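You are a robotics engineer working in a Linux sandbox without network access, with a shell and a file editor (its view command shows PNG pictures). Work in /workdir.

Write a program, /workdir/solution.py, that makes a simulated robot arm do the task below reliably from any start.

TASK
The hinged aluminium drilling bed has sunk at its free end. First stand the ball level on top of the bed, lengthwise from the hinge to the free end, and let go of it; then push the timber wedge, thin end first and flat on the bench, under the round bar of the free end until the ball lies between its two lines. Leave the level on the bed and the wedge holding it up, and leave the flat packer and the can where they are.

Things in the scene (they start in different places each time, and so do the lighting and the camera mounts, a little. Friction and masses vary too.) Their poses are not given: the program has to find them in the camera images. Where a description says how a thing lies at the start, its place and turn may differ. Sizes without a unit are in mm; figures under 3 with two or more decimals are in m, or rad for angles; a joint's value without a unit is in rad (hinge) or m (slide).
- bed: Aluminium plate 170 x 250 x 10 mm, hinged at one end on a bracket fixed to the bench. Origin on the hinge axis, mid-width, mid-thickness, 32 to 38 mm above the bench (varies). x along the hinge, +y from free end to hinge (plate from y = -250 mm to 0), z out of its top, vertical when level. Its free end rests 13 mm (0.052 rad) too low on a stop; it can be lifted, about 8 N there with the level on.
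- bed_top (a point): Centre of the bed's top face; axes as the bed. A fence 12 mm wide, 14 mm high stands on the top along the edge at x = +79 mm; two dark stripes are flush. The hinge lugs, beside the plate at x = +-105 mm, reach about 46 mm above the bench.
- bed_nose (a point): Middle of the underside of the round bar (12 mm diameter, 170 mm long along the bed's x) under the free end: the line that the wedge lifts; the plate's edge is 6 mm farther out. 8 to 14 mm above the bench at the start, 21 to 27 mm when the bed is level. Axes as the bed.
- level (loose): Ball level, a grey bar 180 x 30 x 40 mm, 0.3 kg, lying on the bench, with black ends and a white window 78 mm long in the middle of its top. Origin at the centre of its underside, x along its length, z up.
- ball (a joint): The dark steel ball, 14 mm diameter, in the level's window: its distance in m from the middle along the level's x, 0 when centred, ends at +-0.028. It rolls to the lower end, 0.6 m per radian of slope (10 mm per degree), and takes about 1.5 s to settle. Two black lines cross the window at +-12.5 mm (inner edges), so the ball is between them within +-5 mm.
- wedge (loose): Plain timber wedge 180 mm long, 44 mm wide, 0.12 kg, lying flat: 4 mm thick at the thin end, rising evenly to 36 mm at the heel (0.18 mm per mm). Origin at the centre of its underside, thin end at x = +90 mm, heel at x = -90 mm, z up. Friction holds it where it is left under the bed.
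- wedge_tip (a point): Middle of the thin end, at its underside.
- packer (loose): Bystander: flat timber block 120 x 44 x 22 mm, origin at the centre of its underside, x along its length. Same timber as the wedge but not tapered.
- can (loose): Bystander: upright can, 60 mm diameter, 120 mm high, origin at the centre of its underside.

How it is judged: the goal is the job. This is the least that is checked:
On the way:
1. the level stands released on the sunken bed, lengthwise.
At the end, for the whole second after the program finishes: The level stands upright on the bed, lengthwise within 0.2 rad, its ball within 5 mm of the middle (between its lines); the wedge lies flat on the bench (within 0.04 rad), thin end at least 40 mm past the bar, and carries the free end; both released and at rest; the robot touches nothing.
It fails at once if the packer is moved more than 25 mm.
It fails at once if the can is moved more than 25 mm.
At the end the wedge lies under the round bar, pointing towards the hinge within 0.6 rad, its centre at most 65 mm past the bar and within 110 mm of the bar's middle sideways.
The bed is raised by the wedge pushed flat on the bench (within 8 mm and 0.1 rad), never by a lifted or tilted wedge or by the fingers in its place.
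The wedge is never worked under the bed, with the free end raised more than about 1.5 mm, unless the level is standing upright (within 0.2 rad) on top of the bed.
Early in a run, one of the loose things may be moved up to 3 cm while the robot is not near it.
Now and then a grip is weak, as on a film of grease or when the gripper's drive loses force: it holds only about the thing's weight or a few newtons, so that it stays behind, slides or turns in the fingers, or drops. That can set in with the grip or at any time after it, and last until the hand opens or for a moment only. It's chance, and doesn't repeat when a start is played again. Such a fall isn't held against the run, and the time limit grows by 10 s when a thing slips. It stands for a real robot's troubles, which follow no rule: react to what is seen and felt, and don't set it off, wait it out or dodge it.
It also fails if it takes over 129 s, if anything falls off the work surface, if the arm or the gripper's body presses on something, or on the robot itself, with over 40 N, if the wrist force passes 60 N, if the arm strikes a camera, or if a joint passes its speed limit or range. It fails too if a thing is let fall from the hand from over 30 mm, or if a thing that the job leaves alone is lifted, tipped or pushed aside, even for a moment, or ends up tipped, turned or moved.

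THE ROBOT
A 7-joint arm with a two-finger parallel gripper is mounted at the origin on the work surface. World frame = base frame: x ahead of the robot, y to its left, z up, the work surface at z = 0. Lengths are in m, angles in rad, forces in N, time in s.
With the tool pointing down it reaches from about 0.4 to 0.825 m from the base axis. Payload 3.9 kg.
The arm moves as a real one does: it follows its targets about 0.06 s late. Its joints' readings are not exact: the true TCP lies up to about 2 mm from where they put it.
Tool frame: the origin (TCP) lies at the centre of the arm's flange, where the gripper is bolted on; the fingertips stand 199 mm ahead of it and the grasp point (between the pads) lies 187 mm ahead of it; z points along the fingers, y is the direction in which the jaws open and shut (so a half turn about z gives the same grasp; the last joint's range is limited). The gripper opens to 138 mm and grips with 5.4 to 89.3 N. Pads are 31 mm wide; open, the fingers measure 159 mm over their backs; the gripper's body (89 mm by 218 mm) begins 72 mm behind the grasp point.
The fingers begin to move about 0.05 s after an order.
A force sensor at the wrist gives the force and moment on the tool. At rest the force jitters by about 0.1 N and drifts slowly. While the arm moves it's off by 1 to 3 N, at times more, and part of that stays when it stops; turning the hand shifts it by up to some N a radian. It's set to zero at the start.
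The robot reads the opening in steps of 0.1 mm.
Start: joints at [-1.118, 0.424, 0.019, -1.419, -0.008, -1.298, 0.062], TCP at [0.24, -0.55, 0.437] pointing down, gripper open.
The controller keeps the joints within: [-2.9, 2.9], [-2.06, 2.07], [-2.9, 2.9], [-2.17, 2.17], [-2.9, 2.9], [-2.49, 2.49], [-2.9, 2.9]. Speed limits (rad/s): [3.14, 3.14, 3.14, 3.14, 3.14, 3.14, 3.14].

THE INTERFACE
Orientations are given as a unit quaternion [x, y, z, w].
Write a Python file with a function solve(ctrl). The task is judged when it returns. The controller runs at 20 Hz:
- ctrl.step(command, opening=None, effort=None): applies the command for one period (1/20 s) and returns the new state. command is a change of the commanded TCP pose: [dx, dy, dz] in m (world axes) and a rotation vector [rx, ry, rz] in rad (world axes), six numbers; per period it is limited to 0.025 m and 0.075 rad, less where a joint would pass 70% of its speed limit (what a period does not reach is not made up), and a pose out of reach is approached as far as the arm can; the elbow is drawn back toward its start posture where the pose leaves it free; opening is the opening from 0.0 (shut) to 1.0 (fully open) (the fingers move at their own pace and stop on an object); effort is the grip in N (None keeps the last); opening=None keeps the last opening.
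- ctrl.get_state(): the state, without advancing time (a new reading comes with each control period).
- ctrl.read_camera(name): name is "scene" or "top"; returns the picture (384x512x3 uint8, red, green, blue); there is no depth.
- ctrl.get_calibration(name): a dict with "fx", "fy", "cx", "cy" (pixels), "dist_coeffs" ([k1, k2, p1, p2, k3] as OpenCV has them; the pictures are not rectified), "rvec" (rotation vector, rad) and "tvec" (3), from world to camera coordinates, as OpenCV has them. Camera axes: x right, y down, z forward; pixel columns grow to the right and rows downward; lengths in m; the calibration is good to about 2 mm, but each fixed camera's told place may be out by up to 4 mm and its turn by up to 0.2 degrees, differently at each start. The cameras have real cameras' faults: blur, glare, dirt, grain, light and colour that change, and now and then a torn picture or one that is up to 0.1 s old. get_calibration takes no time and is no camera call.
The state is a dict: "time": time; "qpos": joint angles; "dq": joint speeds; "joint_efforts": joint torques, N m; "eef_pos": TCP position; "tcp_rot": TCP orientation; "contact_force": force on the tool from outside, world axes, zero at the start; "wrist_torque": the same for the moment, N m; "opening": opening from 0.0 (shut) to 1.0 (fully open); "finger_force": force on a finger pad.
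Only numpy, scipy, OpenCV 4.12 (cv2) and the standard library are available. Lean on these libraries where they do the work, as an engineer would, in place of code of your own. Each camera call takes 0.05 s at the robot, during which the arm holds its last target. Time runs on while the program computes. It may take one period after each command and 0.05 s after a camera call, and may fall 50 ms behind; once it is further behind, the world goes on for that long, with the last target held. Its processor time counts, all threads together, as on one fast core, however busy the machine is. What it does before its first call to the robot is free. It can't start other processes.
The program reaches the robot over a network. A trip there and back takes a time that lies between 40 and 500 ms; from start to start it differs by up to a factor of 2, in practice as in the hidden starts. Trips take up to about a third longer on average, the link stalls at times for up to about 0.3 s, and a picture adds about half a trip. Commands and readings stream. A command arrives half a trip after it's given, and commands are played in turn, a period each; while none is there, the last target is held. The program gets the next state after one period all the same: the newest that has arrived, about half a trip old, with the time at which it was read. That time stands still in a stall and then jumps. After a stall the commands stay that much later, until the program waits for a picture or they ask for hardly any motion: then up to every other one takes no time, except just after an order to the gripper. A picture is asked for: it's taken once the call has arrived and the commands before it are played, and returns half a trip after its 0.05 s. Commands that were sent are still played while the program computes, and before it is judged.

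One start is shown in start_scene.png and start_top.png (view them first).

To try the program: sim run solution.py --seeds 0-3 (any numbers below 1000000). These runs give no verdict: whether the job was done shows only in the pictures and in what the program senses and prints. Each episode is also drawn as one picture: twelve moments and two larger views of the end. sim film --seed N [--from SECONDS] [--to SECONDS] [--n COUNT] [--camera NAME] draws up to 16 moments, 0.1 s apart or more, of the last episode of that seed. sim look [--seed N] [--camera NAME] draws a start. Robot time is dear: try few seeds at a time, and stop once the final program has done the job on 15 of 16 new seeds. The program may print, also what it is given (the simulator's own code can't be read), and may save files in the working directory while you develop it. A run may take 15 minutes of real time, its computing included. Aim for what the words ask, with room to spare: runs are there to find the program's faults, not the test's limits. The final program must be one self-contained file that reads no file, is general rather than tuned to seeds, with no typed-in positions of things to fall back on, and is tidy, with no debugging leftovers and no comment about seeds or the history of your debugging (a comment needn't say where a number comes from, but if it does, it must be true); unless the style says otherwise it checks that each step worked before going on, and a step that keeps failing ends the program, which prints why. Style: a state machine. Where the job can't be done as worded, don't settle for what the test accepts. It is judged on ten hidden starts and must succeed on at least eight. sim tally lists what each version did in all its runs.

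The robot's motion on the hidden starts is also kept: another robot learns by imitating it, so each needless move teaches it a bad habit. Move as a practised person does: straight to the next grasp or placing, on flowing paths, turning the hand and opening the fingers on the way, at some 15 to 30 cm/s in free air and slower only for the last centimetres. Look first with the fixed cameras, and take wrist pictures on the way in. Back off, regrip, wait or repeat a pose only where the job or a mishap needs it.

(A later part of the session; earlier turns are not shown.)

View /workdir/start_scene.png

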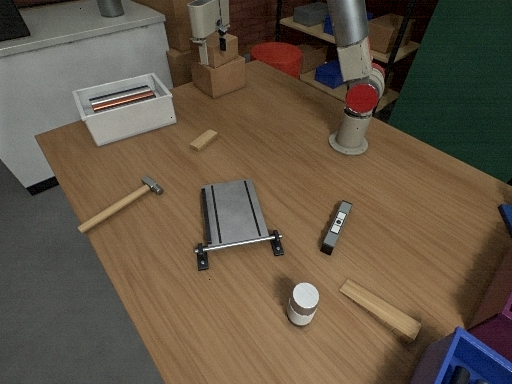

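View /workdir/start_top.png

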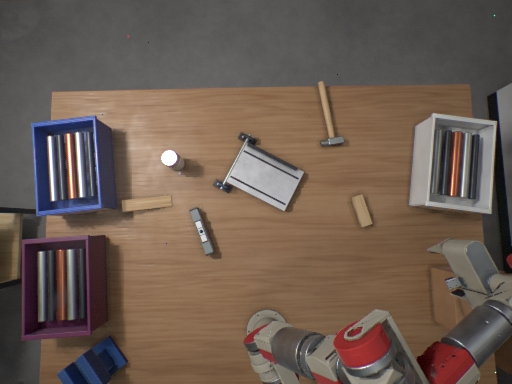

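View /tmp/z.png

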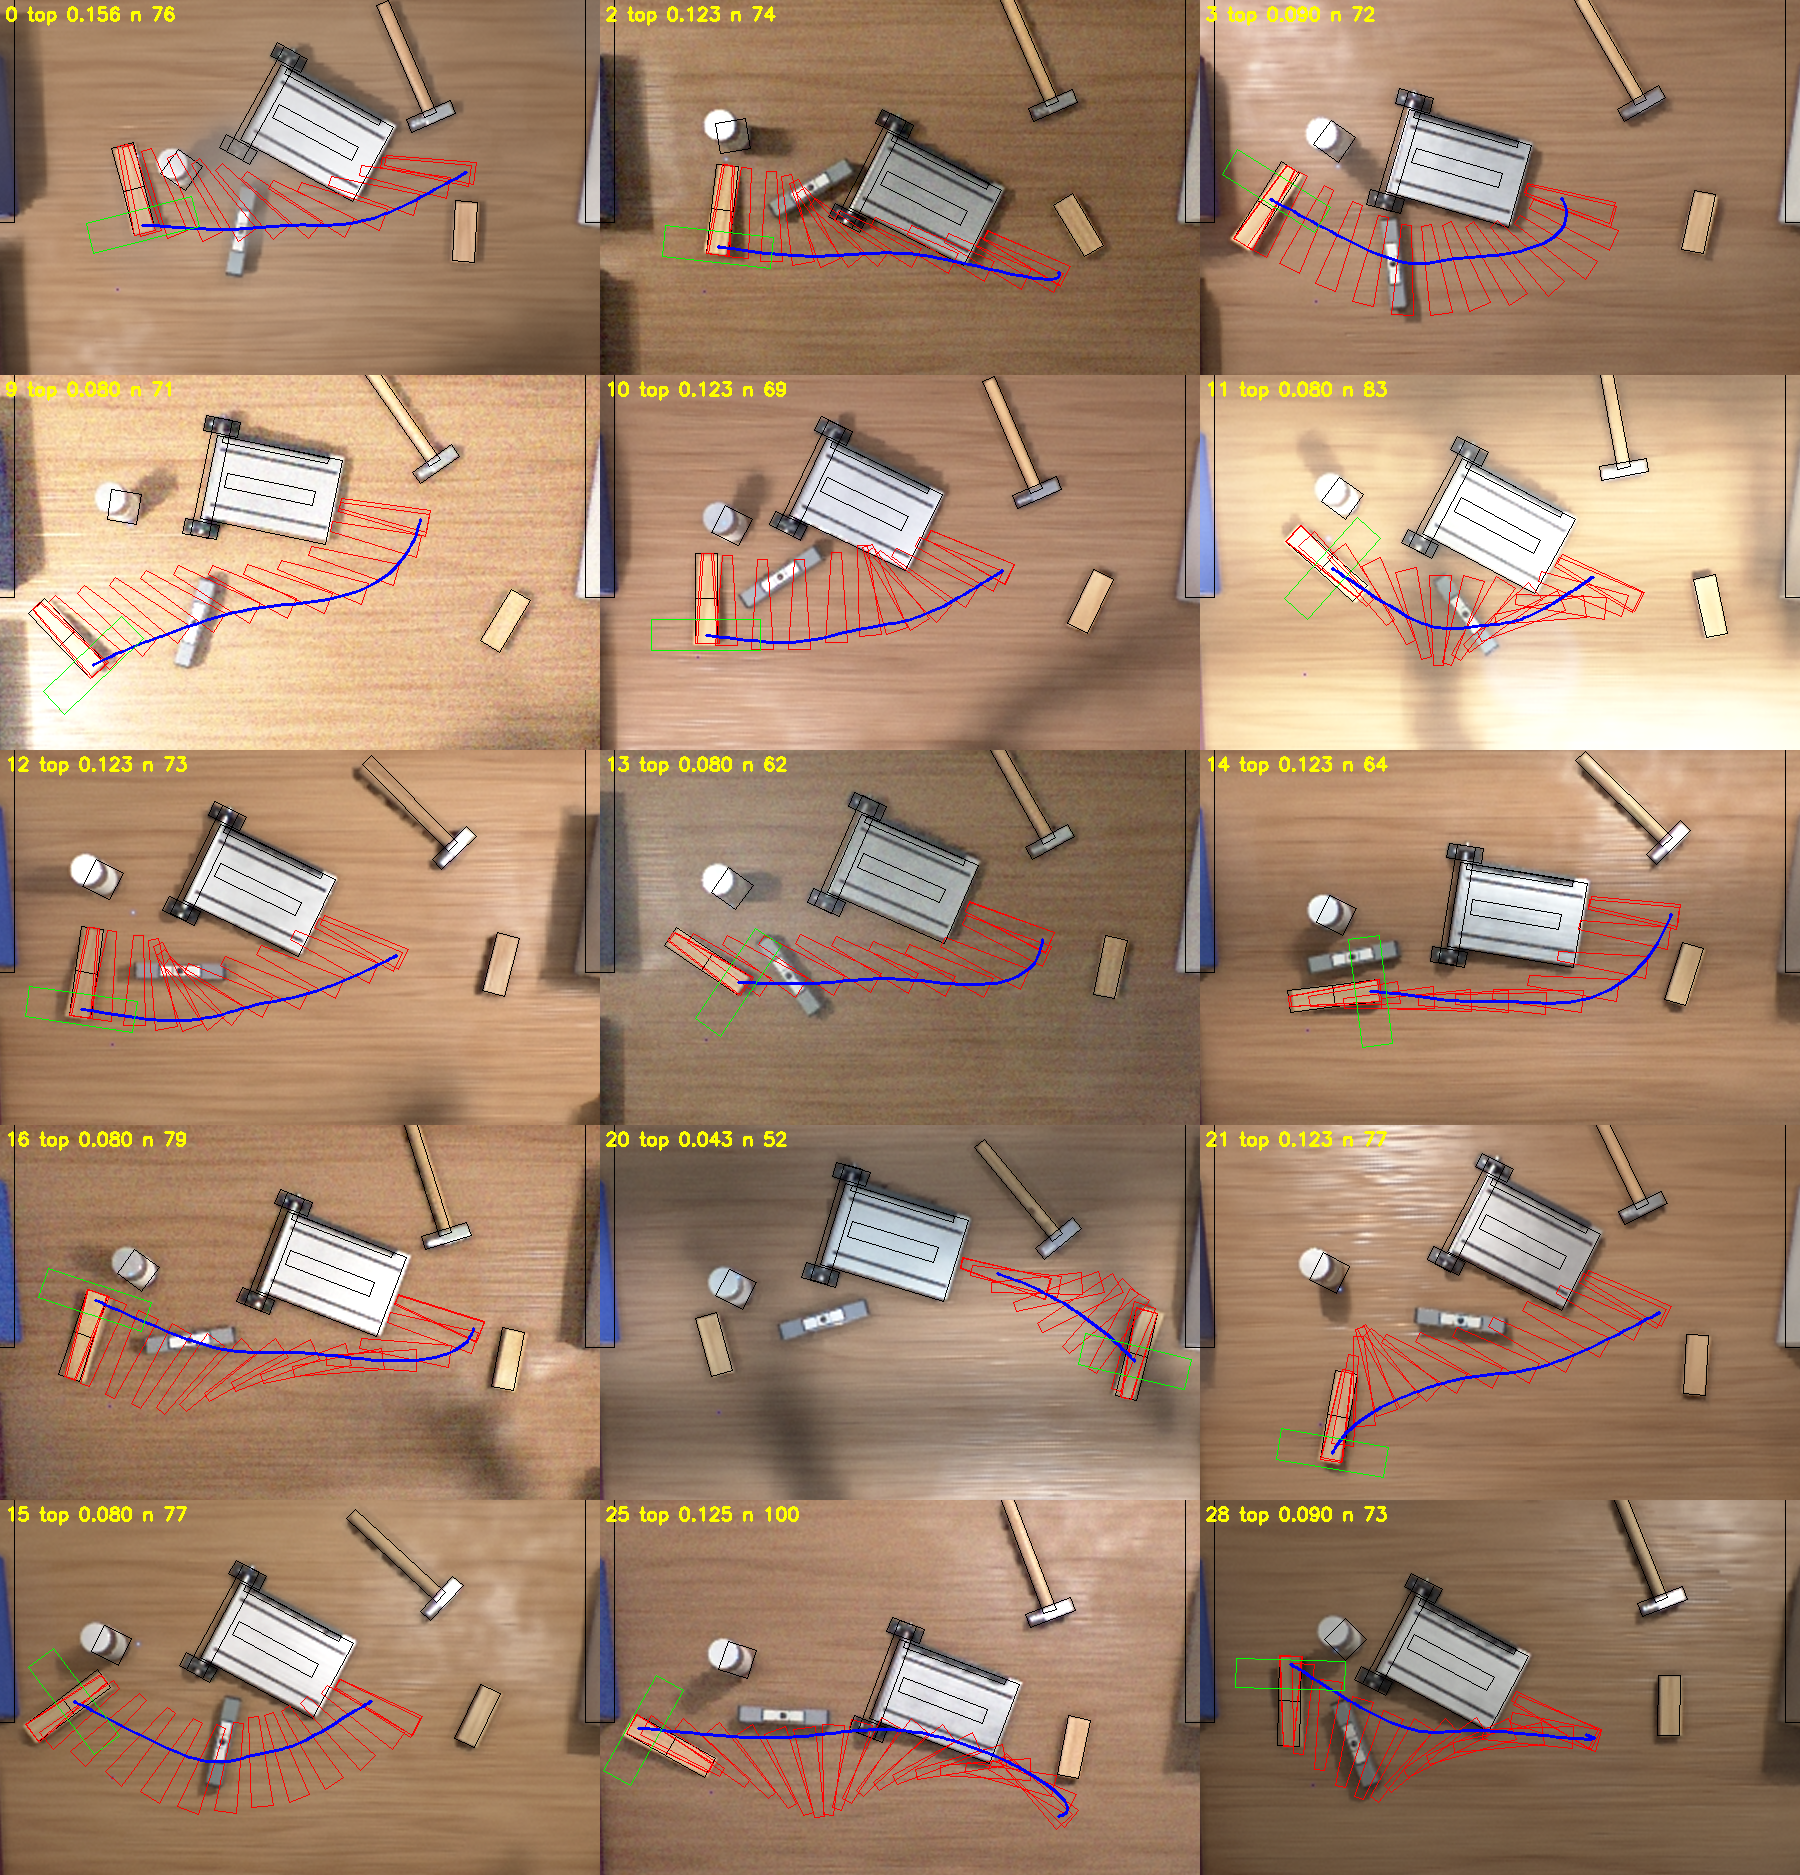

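```bash
cd /workdir/dev; cat > tr.py <<'E'
import pickle,sys,numpy as np
from scipy.spatial.transform import Rotation as Ro
np.set_printoptions(precision=1,suppress=True,linewidth=200,floatmode='fixed')
L=pickle.load(open('/workdir/data/r%s.pkl'%sys.argv[1],'rb')); t0,t1=map(float,sys.argv[2:4]); ev=int(sys.argv[4]) if len(sys.argv)>4 else 1
S=[s for s in L['steps'] if t0<=s[2]['time']<=t1]; o=S[0][0].copy(); o[2]=0
R=Ro.from_euler('z',-o[3])
for c,m,s,n in S[::ev]:
    tilt=(Ro.from_euler('z',-c[3])*Ro.from_quat(s['tcp_rot'])*Ro.from_euler('x',np.pi)).as_rotvec()*1e3
    print('%.2f'%s['time'],'cmd',R.apply(c[:3]-o[:3])*1e3,'meas',R.apply(m[:3]-o[:3])*1e3,'rot',tilt,'F',R.apply(s['contact_force']),'T',R.apply(s['wrist_torque'])*100,'w %.1f ff %.1f'%(s['opening']*138,s['finger_force']))
E
python3 tr.py 1 17.3 27 2; echo; python3 tr.py 2 8.4 10.5; echo;  python3 tr.py 2 22.3 31.3 2
```

View /workdir/pics/film_35_1.png

```text
17.34 cmd [ 0.0  0.0 41.6] meas [-73.1  36.9  48.4] rot [-10.1   1.3 -36.0] F [ 0.2  0.4 -4.3] T [-1.1  3.7  0.9] w 44.2 ff 22.0
17.44 cmd [ 2.0 -0.9 34.1] meas [-47.3  22.1  48.4] rot [-10.3   0.9 -25.6] F [ 0.9  0.4 -2.4] T [-1.5  3.2  0.7] w 44.2 ff 22.0
17.54 cmd [ 2.0 -0.9 25.3] meas [-21.5   9.5  48.4] rot [-10.4   0.5 -10.2] F [ 2.3 -0.0 -2.6] T [-1.3  1.5  1.2] w 44.2 ff 22.0
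17.63 cmd [ 2.0 -0.9 21.0] meas [-2.8  1.2 48.1] rot [-11.0  -2.6   0.8] F [ 4.0 -0.6 -2.5] T [-13.5 -29.5   2.8] w 44.2 ff 22.0
17.74 cmd [ 2.0 -0.9 20.5] meas [ 3.2 -1.2 46.4] rot [-6.1 -0.1 -0.3] F [ 2.3  0.7 -2.0] T [ 0.2 -2.4  2.8] w 44.2 ff 22.0
17.85 cmd [ 2.0 -0.9 20.0] meas [ 5.3 -1.8 39.9] rot [-1.4 -1.3 -2.9] F [ 2.0  0.1 -1.9] T [ 1.2 -4.3  1.5] w 44.2 ff 22.0
17.93 cmd [ 2.0 -0.9 19.5] meas [ 4.1 -2.3 33.3] rot [ 0.4 -1.2 -4.4] F [ 2.0  1.1 -2.4] T [10.6 -3.5  2.5] w 44.2 ff 22.0
18.03 cmd [ 2.0 -0.9 19.0] meas [ 2.4 -5.8 24.5] rot [-9.3  0.8 -6.2] F [ 0.9 -1.9 -4.8] T [-27.0  11.0   0.1] w 44.2 ff 22.0
18.13 cmd [ 2.0 -0.9 18.5] meas [ 2.5 -2.6 21.8] rot [-1.7 -1.0 -8.0] F [ 1.4  0.6 -2.7] T [3.6 1.0 0.3] w 44.2 ff 22.0
18.19 cmd [ 2.0 -0.9 18.0] meas [ 2.5 -0.8 21.4] rot [ 2.5 -1.4 -8.6] F [ 1.5  1.1 -1.8] T [12.3  0.6  1.5] w 44.2 ff 22.0
18.34 cmd [ 2.0 -0.9 17.5] meas [ 1.3 -0.8 20.5] rot [ 0.2  0.2 -9.5] F [ 1.2  0.2 -2.4] T [0.1 2.3 0.3] w 44.2 ff 22.0
18.44 cmd [ 2.0 -0.9 17.0] meas [ 0.9 -0.4 19.8] rot [ 0.5  0.7 -9.5] F [ 1.2  0.6 -2.4] T [1.0 1.0 1.6] w 44.2 ff 22.0
18.54 cmd [ 2.0 -0.9 16.5] meas [ 0.5 -0.3 19.2] rot [ 0.5  1.1 -9.4] F [ 1.1  0.7 -2.4] T [1.3 0.3 1.6] w 44.2 ff 22.0
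18.64 cmd [ 2.0 -0.9 16.0] meas [ 0.4 -0.1 18.6] rot [  0.4   0.8 -10.1] F [ 1.0  0.4 -2.5] T [2.2 2.3 0.6] w 44.2 ff 22.0
18.74 cmd [ 2.0 -0.9 15.5] meas [ 0.7 -0.2 18.0] rot [ 0.3  0.5 -9.9] F [ 1.0  0.6 -2.5] T [0.0 2.2 0.5] w 44.2 ff 22.0
18.81 cmd [ 2.0 -0.9 15.0] meas [ 0.9 -0.3 17.9] rot [ 0.2  0.5 -9.4] F [ 0.9  0.5 -1.6] T [5.3 5.2 2.2] w 44.2 ff 22.0
18.95 cmd [ 2.0 -0.9 14.5] meas [ 1.0 -0.3 17.8] rot [ 0.3  0.6 -9.4] F [1.3 1.6 3.0] T [27.2 -5.5  1.4] w 44.2 ff 22.0
19.03 cmd [ 2.0 -0.9 16.1] meas [ 1.0 -0.3 17.8] rot [ 0.3  0.7 -9.4] F [1.5 2.8 6.3] T [ 47.5 -10.9   2.1] w 44.2 ff 22.0
19.13 cmd [ 2.2 -0.9 17.8] meas [ 0.9 -0.5 17.8] rot [-0.1  1.0 -7.1] F [1.7 2.8 8.5] T [ 57.0 -12.1   1.3] w 44.2 ff 22.0
19.25 cmd [ 4.0 -0.9 17.9] meas [ 0.9 -0.5 17.8] rot [ 0.0  1.2 -7.1] F [ 2.1  3.6 11.5] T [ 69.9 -24.6   0.2] w 44.2 ff 22.0
19.31 cmd [ 7.4 -0.9 18.0] meas [ 0.9 -0.5 17.8] rot [ 0.1  1.3 -7.1] F [ 2.1  3.9 12.7] T [ 76.9 -23.8   1.3] w 44.2 ff 22.0
19.43 cmd [12.1 -0.9 18.1] meas [ 0.9 -0.5 17.7] rot [ 0.1  1.3 -7.1] F [ 2.5  4.5 14.9] T [ 89.3 -30.5   1.8] w 44.1 ff 22.0
19.55 cmd [18.0 -0.9 18.2] meas [ 0.9 -0.5 17.7] rot [ 0.2  1.3 -7.1] F [ 2.1  3.6 13.8] T [ 66.8 -23.0   1.5] w 44.1 ff 22.0
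19.62 cmd [24.9 -0.9 18.4] meas [ 0.9 -0.5 17.7] rot [ 0.1  1.5 -7.1] F [ 1.6  3.5 13.1] T [ 62.2 -15.4   1.8] w 44.2 ff 22.0
19.75 cmd [32.7 -0.9 18.5] meas [ 0.9 -0.5 17.7] rot [-0.3  1.7 -7.4] F [ 1.3  1.9 13.7] T [ 33.2 -10.3   8.6] w 44.1 ff 22.0
19.83 cmd [41.0 -0.8 18.6] meas [ 1.0 -0.6 17.7] rot [ 0.5  7.6 -8.5] F [-0.4  1.4 15.1] T [-5.1 -0.5  0.8] w 44.2 ff 22.0
19.91 cmd [49.7 -0.8 18.7] meas [ 1.2 -0.7 17.7] rot [ -2.0  12.0 -12.8] F [-1.3  0.6 12.6] T [2.8 3.6 0.4] w 44.1 ff 22.0
20.02 cmd [58.5 -0.8 18.8] meas [ 2.6 -0.0 17.6] rot [ -3.7  18.3 -21.2] F [-2.6  0.3 11.3] T [ 8.7 36.7  0.9] w 44.1 ff 22.0
20.13 cmd [67.4 -0.8 19.0] meas [10.7  0.1 17.6] rot [ -3.1  18.0 -21.2] F [-1.8  0.9 11.8] T [ 7.8 38.3  1.9] w 44.1 ff 22.0
20.23 cmd [76.1 -0.8 19.1] meas [18.8 -0.1 17.6] rot [ -3.0  17.8 -21.1] F [-1.5  0.5 11.3] T [ 7.1 41.2  1.0] w 44.1 ff 22.0
20.35 cmd [84.4 -0.8 19.2] meas [29.0 -0.2 17.6] rot [ -3.0  17.5 -21.0] F [-2.0  0.4 10.6] T [ 6.0 41.7  1.9] w 44.1 ff 22.0
20.42 cmd [92.1 -0.8 19.3] meas [35.0 -0.3 17.6] rot [ -3.0  17.3 -20.9] F [-1.6  0.4 10.1] T [ 5.5 41.9  1.2] w 44.1 ff 22.0
20.55 cmd [99.1 -0.8 19.4] meas [46.4 -0.6 17.6] rot [ -3.4  18.5 -19.5] F [-6.4 -0.3  7.5] T [ -0.6 122.8   1.6] w 44.1 ff 22.0
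20.63 cmd [105.0  -0.8  19.6] meas [50.6 -0.1 17.6] rot [ -3.0  20.5 -21.1] F [-8.3  0.5  7.6] T [  0.3 143.2   1.0] w 44.1 ff 22.0
20.74 cmd [109.7  -0.8  19.7] meas [59.4 -0.1 17.6] rot [ -2.8  20.9 -18.6] F [-7.3  0.6  7.4] T [ -3.4 132.2   2.7] w 44.1 ff 22.0
20.84 cmd [113.1  -0.8  19.8] meas [67.4 -0.3 17.6] rot [ -2.6  21.1 -17.1] F [-7.1  0.4  7.3] T [ -8.2 126.6   2.7] w 44.1 ff 22.0
20.92 cmd [114.8  -0.8  19.9] meas [73.0 -0.3 17.6] rot [ -2.5  21.2 -16.7] F [-7.2  0.8  6.6] T [ -8.4 124.9   3.1] w 44.1 ff 22.0
21.04 cmd [115.1  -0.8  20.0] meas [81.5 -0.5 17.6] rot [ -2.4  21.0 -16.4] F [-6.6  0.6  6.7] T [-11.6 124.2   3.2] w 44.1 ff 22.0
21.14 cmd [115.1  -0.8  20.0] meas [87.2 -0.6 17.6] rot [ -2.4  20.6 -16.2] F [-6.1  0.6  5.7] T [-13.4 121.4   2.6] w 44.1 ff 22.0
21.22 cmd [115.1  -0.8  20.0] meas [90.6 -0.7 17.6] rot [ -2.4  20.4 -16.1] F [-6.0  0.7  5.7] T [-14.8 120.9   1.8] w 44.1 ff 22.0
21.30 cmd [115.1  -0.8  20.0] meas [93.4 -0.7 17.6] rot [ -2.3  20.1 -15.9] F [-5.5  0.4  5.7] T [-17.1 116.9   4.4] w 44.1 ff 22.0
21.39 cmd [115.1  -0.8  20.0] meas [95.3 -0.7 17.6] rot [ -2.3  19.8 -15.7] F [-5.5  0.7  5.5] T [-20.8 116.3   3.5] w 44.1 ff 22.0
21.53 cmd [115.1  -0.8  20.0] meas [95.7 -0.8 17.6] rot [ -2.3  19.7 -15.7] F [-5.3  0.6  5.5] T [-22.1 114.0   4.8] w 44.1 ff 22.0
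21.63 cmd [115.1  -0.8  20.0] meas [95.7 -0.8 17.6] rot [ -2.3  19.7 -15.7] F [-5.2  0.3  5.4] T [-23.2 112.9   7.1] w 44.1 ff 22.0
21.74 cmd [115.1  -0.8  20.0] meas [95.7 -0.8 17.6] rot [ -2.3  19.7 -15.8] F [-5.3  0.4  5.1] T [-23.6 112.2   7.9] w 44.1 ff 22.0
21.83 cmd [115.1  -0.8  20.0] meas [95.7 -0.8 17.6] rot [ -2.4  19.7 -15.8] F [-5.3  0.2  5.1] T [-25.0 113.3   7.5] w 44.1 ff 22.0
21.94 cmd [115.1  -0.8  20.0] meas [95.7 -0.7 17.6] rot [ -2.4  19.7 -15.8] F [-5.3  0.1  4.9] T [-24.3 113.3   8.3] w 44.1 ff 22.0
22.02 cmd [115.1  -0.8  20.0] meas [95.7 -0.8 17.6] rot [ -2.4  19.7 -15.8] F [-5.3  0.1  4.9] T [-25.7 113.2   8.8] w 44.1 ff 22.0
22.10 cmd [115.1  -0.8  20.0] meas [95.7 -0.8 17.6] rot [ -2.4  19.7 -15.8] F [-5.3 -0.0  4.7] T [-26.5 113.7   9.5] w 44.1 ff 22.0
22.83 cmd [115.3  -0.8  20.0] meas [95.8 -0.7 17.6] rot [ -2.4  19.6 -16.5] F [-5.3 -0.1  4.5] T [-26.4 114.2   7.6] w 44.1 ff 22.0
22.95 cmd [117.0  -0.8  20.1] meas [95.8 -0.7 17.6] rot [ -2.4  19.6 -16.5] F [-5.2 -0.1  4.6] T [-27.0 113.4   6.7] w 44.1 ff 22.0
23.05 cmd [119.9  -0.8  20.1] meas [95.8 -0.7 17.6] rot [ -2.4  19.6 -16.5] F [-5.2 -0.0  4.5] T [-26.4 112.5   7.2] w 44.1 ff 22.0
23.15 cmd [123.6  -0.8  20.2] meas [95.8 -0.7 17.6] rot [ -2.4  19.6 -16.5] F [-5.3  0.1  4.6] T [-27.6 113.4   8.6] w 44.1 ff 22.0
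23.23 cmd [127.5  -0.8  20.3] meas [95.8 -0.7 17.6] rot [ -2.4  19.6 -16.5] F [-5.2 -0.1  4.5] T [-26.3 113.4   7.3] w 44.1 ff 22.0
23.36 cmd [131.1  -0.8  20.4] meas [96.7 -0.7 17.6] rot [ -2.1  19.8 -16.2] F [-6.0  0.9  5.0] T [-21.4 120.1   3.3] w 44.1 ff 22.0
23.43 cmd [134.1  -0.8  20.4] meas [98.5 -0.9 17.6] rot [ -2.1  19.8 -15.8] F [-5.1  0.9  4.8] T [-19.5 115.1   6.9] w 44.1 ff 22.0
23.55 cmd [135.8  -0.8  20.5] meas [101.9  -0.8  17.6] rot [ -2.1  20.3 -16.6] F [-6.1  0.5  4.7] T [-27.1 117.0   2.5] w 44.1 ff 22.0
23.63 cmd [136.0  -0.8  20.5] meas [105.3  -0.8  17.6] rot [ -2.0  19.9 -16.7] F [-5.9  0.9  4.3] T [-27.0 117.3   3.6] w 44.1 ff 22.0
23.75 cmd [136.0  -0.8  20.5] meas [110.0  -0.9  17.6] rot [ -2.0  19.7 -16.5] F [-5.7  0.6  4.2] T [-29.2 118.1   2.4] w 44.1 ff 22.0
23.85 cmd [136.0  -0.8  20.5] meas [113.5  -0.9  17.6] rot [ -1.9  19.5 -16.3] F [-5.5  0.5  4.1] T [-30.9 116.8   2.1] w 44.1 ff 22.0
23.95 cmd [136.0  -0.8  20.5] meas [116.1  -1.0  17.6] rot [ -1.9  19.2 -16.0] F [-4.7  0.5  3.8] T [-29.7 115.5   1.1] w 44.1 ff 22.0
24.04 cmd [136.0  -0.8  20.5] meas [117.1  -1.0  17.6] rot [ -1.8  19.0 -15.8] F [-4.7  0.5  3.6] T [-30.7 115.0   2.0] w 44.1 ff 22.0
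24.15 cmd [136.0  -0.8  20.5] meas [117.2  -1.0  17.6] rot [ -1.8  19.0 -15.8] F [-4.9  0.5  3.6] T [-30.6 113.2   2.2] w 44.1 ff 22.0
24.23 cmd [136.0  -0.8  20.5] meas [117.2  -1.0  17.6] rot [ -1.8  19.0 -15.8] F [-4.8  0.6  3.7] T [-30.4 113.1   2.0] w 44.1 ff 22.0
24.35 cmd [136.0  -0.8  20.5] meas [117.2  -1.0  17.6] rot [ -1.8  19.0 -15.8] F [-4.9  0.6  3.8] T [-30.5 112.8   2.3] w 44.1 ff 22.0
24.43 cmd [136.0  -0.8  20.5] meas [117.2  -1.0  17.6] rot [ -1.8  19.0 -15.8] F [-4.9  0.6  3.7] T [-29.5 114.0   2.5] w 44.1 ff 22.0
24.54 cmd [136.0  -0.8  20.5] meas [117.2  -1.0  17.6] rot [ -1.8  19.0 -15.8] F [-4.9  0.5  3.7] T [-31.1 112.1   2.2] w 44.1 ff 22.0
24.64 cmd [136.0  -0.8  20.5] meas [117.2  -1.0  17.6] rot [ -1.8  19.0 -15.8] F [-4.9  0.5  3.6] T [-30.8 113.6   2.5] w 44.1 ff 22.0
24.73 cmd [136.0  -0.8  20.5] meas [117.2  -1.0  17.6] rot [ -1.8  19.0 -15.8] F [-4.8  0.5  3.7] T [-30.3 113.5   2.4] w 44.1 ff 22.0
25.49 cmd [136.0  -0.8  20.5] meas [117.2  -1.0  17.6] rot [ -1.9  19.1 -15.9] F [-4.8  0.2  2.9] T [-35.1 108.1   5.5] w 44.1 ff 22.0
25.59 cmd [136.0  -0.8  20.5] meas [117.2  -1.0  17.6] rot [ -1.9  19.1 -15.9] F [-4.7  0.2  3.0] T [-37.3 106.9   4.8] w 44.1 ff 22.0
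25.69 cmd [135.4  -0.8  21.8] meas [117.2  -1.0  17.6] rot [ -1.9  19.1 -15.9] F [-4.7  0.1  3.0] T [-36.9 108.5   4.3] w 44.1 ff 22.0
25.79 cmd [129.5  -1.0  30.7] meas [117.2  -1.0  17.6] rot [ -1.9  19.1 -15.9] F [-4.7  0.2  3.0] T [-37.4 107.2   4.7] w 44.1 ff 22.0
25.89 cmd [117.1  -1.1  45.5] meas [120.5  -0.1  16.7] rot [ -0.5  10.9 -22.7] F [-1.3 -0.4 -1.5] T [-4.0 23.8  2.9] w 48.5 ff 0.0
25.99 cmd [104.0  -1.0  63.3] meas [133.6   1.8  15.2] rot [  8.4   1.0 -10.6] F [-1.7  1.3 -1.6] T [ 3.2 20.0  0.3] w 71.5 ff 0.0
26.09 cmd [97.0 -0.8 81.1] meas [140.9  -0.2  17.2] rot [ 2.9 -2.0  2.4] F [ 3.5 -0.4 -1.9] T [ -0.9 -24.5   1.3] w 82.5 ff 0.0
26.18 cmd [96.0 -0.8 95.8] meas [136.5   1.2  22.3] rot [ 3.0 -1.4 -2.9] F [ 1.0 -0.3 -2.1] T [-5.5 -4.2  0.5] w 83.7 ff 0.0
26.29 cmd [ 96.0  -0.8 104.4] meas [126.8   6.5  36.2] rot [16.0 -3.0 -2.6] F [ 2.9  2.0 -2.6] T [ 14.4 -19.6  -0.0] w 84.0 ff 0.0
26.39 cmd [ 96.0  -0.8 104.4] meas [110.0   2.1  54.6] rot [ 3.0 -2.1 -8.2] F [ 0.6 -0.7 -2.7] T [-19.3  -1.6   1.5] w 84.0 ff 0.0
26.48 cmd [ 96.0  -0.8 104.4] meas [96.4  2.6 69.8] rot [  1.8  -1.2 -17.9] F [ 1.7  0.8 -0.5] T [ 1.3 -2.9  0.6] w 84.0 ff 0.0
26.59 cmd [ 96.0  -0.8 104.4] meas [87.0  5.5 87.4] rot [  7.2   3.8 -25.2] F [ 0.4  1.4 -1.9] T [3.8 8.4 2.5] w 84.0 ff 0.0

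8.43 cmd [ 0.0  0.0 69.6] meas [-5.4  2.4 93.0] rot [ 4.2 47.2 33.0] F [ 3.6  1.9 -5.4] T [ 10.9 -38.5  -2.0] w 30.0 ff 20.0
8.46 cmd [ 0.0  0.0 65.0] meas [-3.2  2.2 92.9] rot [ 2.9 48.0 21.8] F [ 2.9  2.1 -4.7] T [ 10.2 -31.9  -0.5] w 30.0 ff 20.0
8.51 cmd [ 0.0  0.0 61.8] meas [-1.3  0.7 92.3] rot [-1.5 49.8  5.8] F [ 1.0  0.4 -4.7] T [ 1.1 -4.4  0.5] w 30.0 ff 20.0
8.54 cmd [ 0.0  0.0 60.6] meas [-0.9 -0.6 91.5] rot [-4.3 50.7 -1.4] F [-0.3 -1.2 -3.9] T [-24.1   2.0   0.2] w 30.0 ff 20.0
8.61 cmd [ 0.0  0.0 60.3] meas [-0.2 -0.4 89.5] rot [ -0.2  53.4 -10.9] F [ 0.2 -0.6 -5.1] T [-10.2   2.9   2.1] w 30.0 ff 20.0
8.65 cmd [ 0.0  0.0 60.1] meas [ 0.1  0.9 87.5] rot [  4.8  54.6 -12.8] F [ 0.7  0.5 -2.6] T [ 1.1 -4.8  2.1] w 30.0 ff 20.0
8.73 cmd [ 0.0  0.0 59.8] meas [ 0.3  2.2 78.4] rot [  9.2  55.3 -14.7] F [ 0.2  1.6 -6.0] T [ 5.1 -3.0 -0.4] w 30.0 ff 20.0
8.78 cmd [ 0.0  0.0 59.6] meas [ 0.5  1.6 72.5] rot [  7.3  54.5 -14.0] F [ 0.6  0.4 -5.5] T [-0.2 -2.3 -0.2] w 30.0 ff 20.0
8.82 cmd [ 0.0  0.0 59.3] meas [ 0.6  1.0 68.9] rot [  5.2  53.7 -13.4] F [ 0.7  0.6 -5.8] T [ 0.7 -3.0 -0.4] w 30.0 ff 20.0
8.84 cmd [ 0.0  0.0 59.1] meas [ 0.7  0.3 66.5] rot [  3.2  53.1 -13.0] F [ 0.8 -0.1 -5.7] T [-1.0 -0.6 -0.4] w 30.0 ff 20.0
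8.93 cmd [ 0.0  0.0 58.8] meas [ 1.2 -1.4 62.0] rot [ -2.4  51.4 -12.5] F [ 0.6 -0.7 -6.6] T [-10.3  -5.4  -0.3] w 30.0 ff 20.0
8.97 cmd [ 0.0  0.0 58.6] meas [ 0.9 -1.1 61.4] rot [ -1.8  52.1 -12.5] F [ 0.4 -0.3 -5.8] T [-3.9 -3.1 -0.1] w 30.0 ff 20.0
9.00 cmd [ 0.0  0.0 58.3] meas [ 0.6 -0.5 61.4] rot [ -0.4  53.0 -12.3] F [ 0.5  0.1 -4.9] T [ 2.7 -2.4  0.1] w 30.0 ff 20.0
9.07 cmd [ 0.0  0.0 58.1] meas [-0.2  0.1 60.9] rot [  0.8  54.6 -11.8] F [ 0.3  0.0 -4.9] T [ 0.0  1.0 -0.5] w 30.0 ff 20.0
9.12 cmd [ 0.0  0.0 57.8] meas [-0.3  0.1 60.6] rot [  0.8  54.4 -10.4] F [ 0.1  0.5 -4.9] T [2.4 2.9 1.5] w 30.0 ff 20.0
9.16 cmd [ 0.0  0.0 57.6] meas [-0.2 -0.1 60.3] rot [  0.5  54.0 -10.1] F [ 0.5  0.3 -5.1] T [-0.4 -0.9  0.8] w 30.0 ff 20.0
9.22 cmd [ 0.0  0.0 57.3] meas [ 0.1 -0.6 59.7] rot [-0.9 53.0 -9.8] F [ 0.4 -0.1 -5.3] T [-4.6 -2.7  0.5] w 30.0 ff 20.0
9.28 cmd [ 0.0  0.0 57.1] meas [ 0.2 -0.7 59.2] rot [-1.2 52.6 -9.6] F [ 0.5  0.1 -5.3] T [-3.0 -1.7  1.2] w 30.0 ff 20.0
9.31 cmd [ 0.0  0.0 56.8] meas [ 0.2 -0.6 59.0] rot [-0.9 52.5 -9.4] F [ 0.3  0.2 -5.0] T [-0.1 -2.1  0.7] w 30.0 ff 20.0
9.38 cmd [ 0.0  0.0 56.6] meas [ 0.2 -0.4 58.7] rot [-0.5 52.4 -9.2] F [ 0.3  0.2 -4.9] T [-0.2 -0.4  0.4] w 30.0 ff 20.0
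9.43 cmd [ 0.0  0.0 56.3] meas [ 0.2 -0.4 58.4] rot [-0.5 52.3 -9.1] F [ 0.3  0.0 -4.9] T [-1.1 -1.7  0.3] w 30.0 ff 20.0
9.48 cmd [ 0.0  0.0 56.1] meas [ 0.2 -0.3 58.2] rot [-0.2 52.3 -8.8] F [ 0.4 -0.2 -3.8] T [-2.5  4.3  1.1] w 30.0 ff 20.0
9.51 cmd [ 0.0  0.0 55.8] meas [ 0.2 -0.2 58.2] rot [-0.1 52.3 -8.6] F [ 0.8 -0.5 -2.1] T [-11.1   2.7   1.9] w 30.0 ff 20.0
9.57 cmd [ 0.0  0.0 55.6] meas [ 0.2 -0.1 58.2] rot [ 0.0 52.4 -8.7] F [ 0.9 -1.1  0.8] T [-21.4   6.5   1.3] w 30.0 ff 20.0
9.62 cmd [ 0.0  0.0 57.0] meas [ 0.2 -0.2 58.2] rot [ 0.0 52.4 -8.7] F [ 0.9 -1.7  2.7] T [-28.6   6.1   2.5] w 30.0 ff 20.0
9.62 cmd [ 0.0  0.0 58.1] meas [ 0.2 -0.2 58.2] rot [ 0.0 52.4 -8.7] F [ 0.9 -1.7  2.7] T [-28.6   6.1   2.5] w 30.0 ff 20.0
9.62 cmd [ 0.0  0.0 58.1] meas [ 0.2 -0.2 58.2] rot [ 0.0 52.4 -8.7] F [ 0.9 -1.7  2.7] T [-28.6   6.1   2.5] w 30.0 ff 20.0
9.78 cmd [ 0.0  0.0 58.1] meas [ 0.2 -0.2 58.1] rot [ 0.0 52.2 -8.6] F [ 1.7 -3.4 10.2] T [-63.9   0.5   3.4] w 30.0 ff 20.0
9.83 cmd [ 0.0  0.0 58.1] meas [ 0.2 -0.2 58.1] rot [-0.0 52.1 -8.6] F [ 1.9 -3.9 12.4] T [-73.7   1.0   3.6] w 30.0 ff 20.0
9.88 cmd [ 0.0  0.0 58.1] meas [ 0.2 -0.2 58.1] rot [-0.1 52.1 -8.6] F [ 1.8 -4.3 13.4] T [-78.8   2.1   3.7] w 30.0 ff 20.0
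9.92 cmd [ 0.0  0.0 59.3] meas [ 0.2 -0.2 58.1] rot [-0.2 52.0 -8.6] F [ 2.1 -4.3 14.0] T [-79.1  -0.2   4.6] w 30.0 ff 20.0
9.98 cmd [ 0.0  0.0 62.7] meas [ 0.2 -0.2 58.1] rot [-0.3 51.8 -8.7] F [ 2.0 -4.8 15.2] T [-87.3   4.7   4.6] w 30.0 ff 20.0
10.03 cmd [ 0.0  0.0 67.8] meas [ 0.2 -0.1 58.1] rot [-0.2 51.4 -8.8] F [ 2.0 -4.9 15.4] T [-83.3   1.5   2.0] w 30.0 ff 20.0
10.07 cmd [-0.2 -0.1 74.3] meas [ 0.1  0.4 58.0] rot [ 1.1 51.3 -9.6] F [ 1.4 -2.5  4.4] T [-33.6 -13.0  -0.3] w 30.4 ff 0.2
10.12 cmd [-0.9 -0.3 81.5] meas [-0.4  1.1 56.6] rot [  3.0  52.1 -12.6] F [-0.0  0.6 -3.7] T [ 0.5 -3.3  0.4] w 37.5 ff 0.0
10.18 cmd [-0.2 -0.1 74.3] meas [-0.3  0.8 57.8] rot [ 1.7 51.9 -8.9] F [0.8 0.1 1.2] T [ 0.2 -4.6  0.5] w 50.9 ff 0.0
10.22 cmd [ 0.0  0.0 67.8] meas [-0.1  0.5 57.2] rot [ 0.8 51.4 -7.9] F [ 0.5  0.6 -1.0] T [ 4.1 -6.5  0.7] w 59.4 ff 0.0
10.26 cmd [ 0.0  0.0 62.7] meas [ 0.1 -0.4 56.4] rot [-1.7 50.8 -8.4] F [ 0.2  0.2 -3.2] T [-1.7 -1.1  1.6] w 65.6 ff 0.0
10.33 cmd [ 0.0  0.0 59.3] meas [ 0.6 -0.7 57.6] rot [-2.6 49.8 -8.8] F [ 0.0  0.6 -2.1] T [ 1.5 -3.5  0.4] w 69.1 ff 0.0
10.37 cmd [ 0.0  0.0 58.1] meas [ 0.9 -0.9 58.7] rot [-1.7 49.8 -9.5] F [ 0.2  1.5 -4.4] T [12.8 -1.5 -0.5] w 69.5 ff 0.0
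10.43 cmd [ 0.0  0.0 58.1] meas [ 2.5 -3.4 63.9] rot [ -7.1  47.6 -10.1] F [ 1.0  0.1 -2.8] T [ 1.6 -8.6  0.1] w 69.9 ff 0.0
10.47 cmd [ 0.0  0.0 58.1] meas [ 4.0 -6.6 70.5] rot [-16.3  44.8 -10.0] F [ 1.5 -3.8 -1.3] T [-35.7 -12.7   3.5] w 69.9 ff 0.0

22.30 cmd [ 0.0  0.0 16.0] meas [ 1.1 -0.2 18.8] rot [-0.5 -0.4 -5.9] F [ 0.2  0.2 -2.4] T [ 0.6  4.0 -0.5] w 44.5 ff 22.0
22.38 cmd [ 0.0  0.0 15.5] meas [ 0.8 -0.0 18.3] rot [-0.3 -0.5 -7.0] F [ 0.1 -0.1 -2.0] T [ 1.4 -1.2  0.4] w 44.5 ff 22.0
22.50 cmd [ 0.0  0.0 15.0] meas [ 0.7 -0.0 18.2] rot [ 0.1 -0.8 -7.7] F [0.3 0.9 3.5] T [22.5 -6.0 -1.4] w 44.5 ff 22.0
22.57 cmd [ 0.0  0.0 18.0] meas [ 0.7 -0.0 18.2] rot [ 0.2 -0.9 -7.7] F [0.8 1.8 7.5] T [ 45.8 -14.3  -0.8] w 44.5 ff 22.0
22.69 cmd [ 0.8  0.0 18.2] meas [ 0.7 -0.0 18.1] rot [ 0.4 -1.0 -7.8] F [ 0.9  2.9 12.0] T [ 68.2 -20.1   1.6] w 44.5 ff 22.0
22.81 cmd [ 2.9 -0.0 18.3] meas [ 0.7 -0.0 18.1] rot [ 0.6 -1.1 -7.8] F [ 1.3  3.8 17.1] T [ 88.8 -27.8   0.6] w 44.5 ff 22.0
22.90 cmd [ 6.4  0.0 18.4] meas [ 0.7 -0.0 18.1] rot [ 0.2 -1.0 -7.7] F [ 1.7  4.0 20.6] T [ 94.6 -36.7   0.8] w 44.5 ff 22.0
22.98 cmd [10.9  0.0 18.5] meas [ 0.7 -0.0 18.1] rot [ 0.3 -1.0 -7.7] F [ 2.1  4.3 22.0] T [ 98.8 -44.2   0.5] w 44.5 ff 22.0
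23.11 cmd [16.5  0.0 18.6] meas [ 0.7 -0.0 18.1] rot [ 0.6 -0.7 -7.8] F [ 2.2  2.9 20.1] T [ 64.1 -51.2   0.3] w 44.5 ff 22.0
23.21 cmd [23.0  0.0 18.8] meas [ 0.7 -0.0 18.1] rot [ 0.9  0.1 -7.8] F [ 0.6  3.4 19.6] T [ 68.0 -18.0   1.1] w 44.5 ff 22.0
23.30 cmd [30.2  0.0 18.9] meas [ 0.7 -0.0 18.1] rot [ 1.3  1.2 -8.4] F [ 0.5  3.4 20.0] T [ 61.1 -21.3   9.5] w 44.4 ff 22.0
23.40 cmd [38.0  0.0 19.0] meas [ 0.7 -0.1 18.1] rot [  0.5   3.1 -12.7] F [-0.1  0.6 16.6] T [-0.2 -5.9 10.2] w 44.4 ff 22.0
23.49 cmd [46.3 -0.0 19.1] meas [ 1.1 -0.2 18.1] rot [ -2.0   9.2 -14.2] F [-2.8  0.9 13.2] T [ 9.6 37.4  6.4] w 44.4 ff 22.0
23.57 cmd [54.9 -0.0 19.2] meas [ 1.8  0.1 18.2] rot [ -3.9  13.1 -20.7] F [-3.7 -0.3  9.8] T [-4.6 53.7  0.1] w 44.5 ff 22.0
23.70 cmd [63.7  0.0 19.4] meas [10.5 -0.0 18.2] rot [ -3.6  13.0 -23.1] F [-3.0 -0.1 10.7] T [ 0.3 51.2 -0.3] w 44.5 ff 22.0
23.80 cmd [72.6 -0.0 19.5] meas [17.9 -0.1 18.2] rot [ -3.4  12.9 -22.8] F [-3.7  0.1 10.9] T [-0.3 53.4 -2.4] w 44.5 ff 22.0
23.91 cmd [81.4  0.0 19.6] meas [26.9 -0.3 18.2] rot [ -3.3  12.6 -22.0] F [-3.8  0.7  9.8] T [-0.6 50.2 -0.2] w 44.5 ff 22.0
24.00 cmd [90.1  0.0 19.7] meas [35.0 -0.5 18.2] rot [ -3.2  12.3 -21.1] F [-3.9  0.3  9.0] T [-1.5 48.2 -1.0] w 44.5 ff 22.0
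24.09 cmd [98.3 -0.0 19.8] meas [43.3 -0.7 18.2] rot [ -3.1  12.1 -20.3] F [-3.1  0.4  8.9] T [-2.1 46.8 -0.8] w 44.5 ff 22.0
24.21 cmd [106.2  -0.0  20.0] meas [54.0 -0.9 18.2] rot [ -2.9  11.8 -19.4] F [-3.1 -0.1  9.0] T [-3.3 43.4 -1.1] w 44.5 ff 22.0
24.31 cmd [113.4   0.0  20.1] meas [62.0 -1.2 18.2] rot [ -3.5  13.1 -17.2] F [-9.0 -0.2  5.6] T [-10.1 162.4   0.4] w 44.5 ff 22.0
24.41 cmd [119.8  -0.0  20.2] meas [68.8 -0.9 18.2] rot [ -3.2  14.4 -19.6] F [-9.8  0.4  5.5] T [-14.3 170.5   0.5] w 44.5 ff 22.0
24.50 cmd [125.4  -0.0  20.3] meas [76.5 -1.0 18.2] rot [ -3.1  14.4 -19.7] F [-9.7  0.1  5.4] T [-17.7 164.8   1.0] w 44.5 ff 22.0
24.61 cmd [130.0   0.0  20.4] meas [85.4 -1.1 18.2] rot [ -2.8  14.3 -19.6] F [-8.9  0.1  4.3] T [-20.4 158.3   1.0] w 44.4 ff 22.0
24.68 cmd [133.4   0.0  20.4] meas [91.3 -1.2 18.2] rot [ -2.7  14.2 -19.3] F [-8.9  0.1  3.9] T [-23.0 152.6   1.9] w 44.4 ff 22.0
24.80 cmd [135.6   0.0  20.5] meas [99.8 -1.3 18.2] rot [ -2.6  14.1 -18.9] F [-8.2  0.4  3.5] T [-22.5 145.7   2.8] w 44.4 ff 22.0
24.89 cmd [136.4   0.0  20.5] meas [105.7  -1.4  18.2] rot [ -2.6  14.0 -18.5] F [-7.8  0.3  3.7] T [-21.2 141.7   3.5] w 44.4 ff 22.0
25.00 cmd [136.4   0.0  20.5] meas [111.7  -1.5  18.2] rot [ -2.6  13.9 -18.2] F [-7.3  0.5  3.5] T [-19.1 137.6   3.6] w 44.4 ff 22.0
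25.06 cmd [136.4   0.0  20.5] meas [114.4  -1.5  18.2] rot [ -2.7  13.9 -18.1] F [-7.9  0.7  3.4] T [-19.1 137.0   2.2] w 44.4 ff 22.0
25.20 cmd [136.4   0.0  20.5] meas [119.4  -1.5  18.2] rot [ -2.8  13.8 -17.8] F [-7.3  0.3  3.4] T [-17.5 130.9   2.0] w 44.4 ff 22.0
25.30 cmd [136.4   0.0  20.5] meas [121.3  -1.5  18.2] rot [ -2.8  13.8 -17.7] F [-7.3  0.5  3.5] T [-15.8 128.3   2.5] w 44.4 ff 22.0
25.41 cmd [136.4   0.0  20.5] meas [121.8  -1.5  18.2] rot [ -2.8  13.7 -17.7] F [-7.3  0.5  3.8] T [-16.1 123.8   2.9] w 44.4 ff 22.0
25.47 cmd [136.4   0.0  20.5] meas [121.9  -1.5  18.2] rot [ -2.8  13.7 -17.7] F [-7.3  0.5  3.8] T [-17.6 121.8   2.8] w 44.4 ff 22.0
25.57 cmd [136.4   0.0  20.5] meas [121.9  -1.5  18.2] rot [ -2.8  13.7 -17.7] F [-7.3  0.4  3.8] T [-15.5 121.8   3.8] w 44.4 ff 22.0
25.70 cmd [136.4   0.0  20.5] meas [121.9  -1.5  18.2] rot [ -2.8  13.7 -17.7] F [-7.3  0.5  3.8] T [-17.6 121.4   3.7] w 44.4 ff 22.0
25.79 cmd [136.4   0.0  20.5] meas [121.9  -1.5  18.2] rot [ -2.8  13.7 -17.7] F [-7.3  0.5  3.8] T [-17.6 122.3   3.3] w 44.4 ff 22.0
25.91 cmd [136.4   0.0  20.5] meas [121.9  -1.5  18.2] rot [ -2.8  13.7 -17.7] F [-7.3  0.4  3.7] T [-16.1 122.7   3.3] w 44.4 ff 22.0
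26.00 cmd [136.4   0.0  20.5] meas [121.9  -1.5  18.2] rot [ -2.8  13.7 -17.7] F [-7.3  0.4  3.7] T [-17.5 122.3   3.1] w 44.4 ff 22.0
26.09 cmd [136.4   0.0  20.5] meas [121.9  -1.5  18.2] rot [ -2.8  13.7 -17.7] F [-7.4  0.4  3.8] T [-15.6 122.3   4.5] w 44.4 ff 22.0
26.70 cmd [137.6   0.0  20.6] meas [121.9  -1.5  18.2] rot [ -2.8  13.7 -17.7] F [-7.3  0.4  3.7] T [-16.7 123.3   2.7] w 44.4 ff 22.0
26.82 cmd [140.7   0.0  20.6] meas [121.9  -1.5  18.2] rot [ -2.8  13.7 -17.7] F [-7.3  0.4  3.8] T [-16.8 122.3   3.4] w 44.4 ff 22.0
26.93 cmd [144.6   0.0  20.7] meas [121.8  -1.5  18.2] rot [ -2.8  13.7 -17.7] F [-7.3  0.4  3.8] T [-16.9 123.0   3.0] w 44.4 ff 22.0
27.03 cmd [148.2  -0.0  20.7] meas [122.3  -1.5  18.2] rot [ -2.8  13.9 -18.1] F [-8.1  0.6  3.7] T [-17.9 133.8   3.9] w 44.4 ff 22.0
27.12 cmd [150.5  -0.0  20.8] meas [124.1  -1.5  18.2] rot [ -2.8  13.9 -18.4] F [-8.1  0.7  3.4] T [-16.1 137.9   3.4] w 44.4 ff 22.0
27.23 cmd [150.8  -0.0  20.8] meas [128.3  -1.4  18.2] rot [ -2.9  13.9 -18.4] F [-8.3 -0.0  3.4] T [-17.4 140.4   2.5] w 44.4 ff 22.0
27.30 cmd [150.8  -0.0  20.8] meas [130.7  -1.4  18.2] rot [ -3.0  13.9 -18.2] F [-8.1  0.3  3.9] T [-16.3 139.3   1.7] w 44.4 ff 22.0
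27.43 cmd [150.8  -0.0  20.8] meas [135.0  -1.3  18.2] rot [ -3.1  13.7 -17.9] F [-7.8  0.7  4.2] T [-14.5 132.2   1.0] w 44.4 ff 22.0
27.52 cmd [150.8  -0.0  20.8] meas [136.2  -1.2  18.2] rot [ -3.1  13.6 -17.7] F [-7.5  0.2  4.2] T [-14.3 127.7   2.0] w 44.4 ff 22.0
27.62 cmd [150.8  -0.0  20.8] meas [136.3  -1.2  18.2] rot [ -3.1  13.6 -17.8] F [-7.4  0.2  4.3] T [-13.4 124.5   2.0] w 44.4 ff 22.0
27.73 cmd [150.8  -0.0  20.8] meas [136.3  -1.2  18.2] rot [ -3.1  13.6 -17.8] F [-7.4  0.3  4.3] T [-14.5 123.2   1.1] w 44.4 ff 22.0
27.83 cmd [150.8  -0.0  20.8] meas [136.3  -1.2  18.2] rot [ -3.1  13.6 -17.8] F [-7.3  0.2  4.3] T [-13.3 123.1   1.8] w 44.4 ff 22.0
27.91 cmd [150.8  -0.0  20.8] meas [136.3  -1.2  18.2] rot [ -3.1  13.6 -17.8] F [-7.3  0.3  4.4] T [-14.8 123.3   1.9] w 44.4 ff 22.0
28.02 cmd [150.8  -0.0  20.8] meas [136.3  -1.2  18.2] rot [ -3.1  13.6 -17.8] F [-7.3  0.3  4.2] T [-14.1 123.4   2.9] w 44.4 ff 22.0
28.12 cmd [150.8  -0.0  20.8] meas [136.3  -1.2  18.2] rot [ -3.1  13.6 -17.8] F [-7.3  0.3  4.2] T [-14.7 124.8   2.0] w 44.4 ff 22.0
28.23 cmd [150.8  -0.0  20.8] meas [136.3  -1.2  18.2] rot [ -3.1  13.6 -17.8] F [-7.3  0.2  4.3] T [-14.1 123.3   2.3] w 44.4 ff 22.0
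28.30 cmd [150.8  -0.0  20.8] meas [136.3  -1.2  18.2] rot [ -3.1  13.6 -17.8] F [-7.3  0.3  4.3] T [-14.5 123.9   2.3] w 44.4 ff 22.0
28.90 cmd [150.0  -0.0  20.8] meas [136.3  -1.2  18.2] rot [ -3.1  13.6 -17.8] F [-7.4  0.3  4.3] T [-12.4 123.3   1.6] w 44.4 ff 22.0
29.02 cmd [146.7  -0.0  20.9] meas [136.3  -1.2  18.2] rot [ -3.1  13.6 -17.8] F [-7.3  0.3  4.2] T [-13.6 124.3   2.0] w 44.4 ff 22.0
29.12 cmd [146.0  -0.0  20.9] meas [136.3  -1.2  18.2] rot [ -3.1  13.6 -17.8] F [-7.3  0.2  4.2] T [-13.6 124.0   2.3] w 44.4 ff 22.0
29.21 cmd [146.0  -0.0  20.9] meas [136.3  -1.2  18.2] rot [ -3.1  13.6 -17.8] F [-7.3  0.2  4.3] T [-14.4 124.2   1.9] w 44.4 ff 22.0
29.30 cmd [146.0  -0.0  20.9] meas [136.3  -1.2  18.2] rot [ -2.6  12.1 -17.5] F [-4.0  0.2  4.9] T [-10.3  58.6  -0.7] w 44.5 ff 22.0
29.39 cmd [146.0  -0.0  20.9] meas [136.3  -1.2  18.2] rot [ -2.8  10.1 -17.9] F [-5.1 -2.8 -3.8] T [-55.2  82.3  -1.0] w 44.5 ff 22.0
29.50 cmd [146.0  -0.0  20.9] meas [137.5   0.1  18.3] rot [  0.1   8.1 -24.4] F [-4.8 -1.1 -5.4] T [-46.0  79.1  -4.7] w 44.5 ff 22.0
29.61 cmd [146.0  -0.0  20.9] meas [140.2   1.2  18.3] rot [  3.1   5.1 -18.9] F [-5.1 -0.2 -8.0] T [-29.7  84.9  -1.8] w 44.5 ff 22.0
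29.71 cmd [146.0  -0.0  20.9] meas [144.9   1.6  18.3] rot [ 4.6  0.9 -7.6] F [-2.8  0.7 -8.4] T [-22.0  67.5   1.1] w 44.5 ff 22.0
29.80 cmd [146.0  -0.0  20.9] meas [146.0   1.6  18.8] rot [ 4.0 -0.0 -2.8] F [-4.2 -0.1 -9.3] T [-24.7  79.5   0.2] w 44.5 ff 22.0
29.90 cmd [146.0  -0.0  20.9] meas [146.9   1.8  19.3] rot [ 4.1 -0.7 -1.6] F [-3.8  0.3 -9.9] T [-17.6  81.9   0.6] w 44.5 ff 22.0
30.00 cmd [146.0  -0.0  20.9] meas [147.5   1.9  19.7] rot [ 3.9 -1.2 -0.7] F [ -3.7   0.2 -10.1] T [-12.3  84.4  -0.3] w 44.5 ff 22.0
30.10 cmd [146.0  -0.0  20.9] meas [147.8   2.0  19.9] rot [ 3.7 -1.5 -0.2] F [ -3.7   0.2 -10.5] T [-8.2 89.0  1.1] w 44.4 ff 22.0
30.20 cmd [146.0  -0.0  20.9] meas [147.9   2.0  20.1] rot [ 3.5 -1.6 -0.0] F [ -3.7   0.3 -10.5] T [-7.2 93.1  0.4] w 44.4 ff 22.0
30.63 cmd [146.0  -0.0  20.9] meas [148.0   2.0  20.2] rot [ 3.3 -1.9 -0.1] F [ -4.0   0.5 -10.7] T [ -4.3 101.0   1.1] w 44.4 ff 22.0
30.63 cmd [146.0  -0.0  20.9] meas [148.0   2.0  20.2] rot [ 3.3 -1.9 -0.1] F [ -4.0   0.5 -10.7] T [ -4.3 101.0   1.1] w 44.4 ff 22.0
30.97 cmd [146.0  -0.0  22.2] meas [148.3   1.9  20.6] rot [ 4.6 -2.3 -0.2] F [ -3.6   0.6 -10.8] T [ 1.6 85.0 -0.9] w 44.4 ff 22.0
31.07 cmd [146.0  -0.0  31.2] meas [148.3   1.8  20.7] rot [ 4.9 -2.3  0.2] F [ -3.7   0.6 -10.7] T [ 0.7 93.1  1.3] w 44.4 ff 22.0
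31.17 cmd [146.0  -0.0  46.5] meas [152.7   0.7  22.2] rot [ 2.6 -9.1 -1.9] F [ 0.0  0.0 -1.0] T [-0.3 -3.8  0.5] w 59.3 ff 0.0
31.27 cmd [146.0  -0.0  65.3] meas [156.2  -0.7  22.6] rot [-1.9 -9.5  2.0] F [ 0.4 -0.1 -2.0] T [-1.0 -3.3 -0.9] w 79.7 ff 0.0
```

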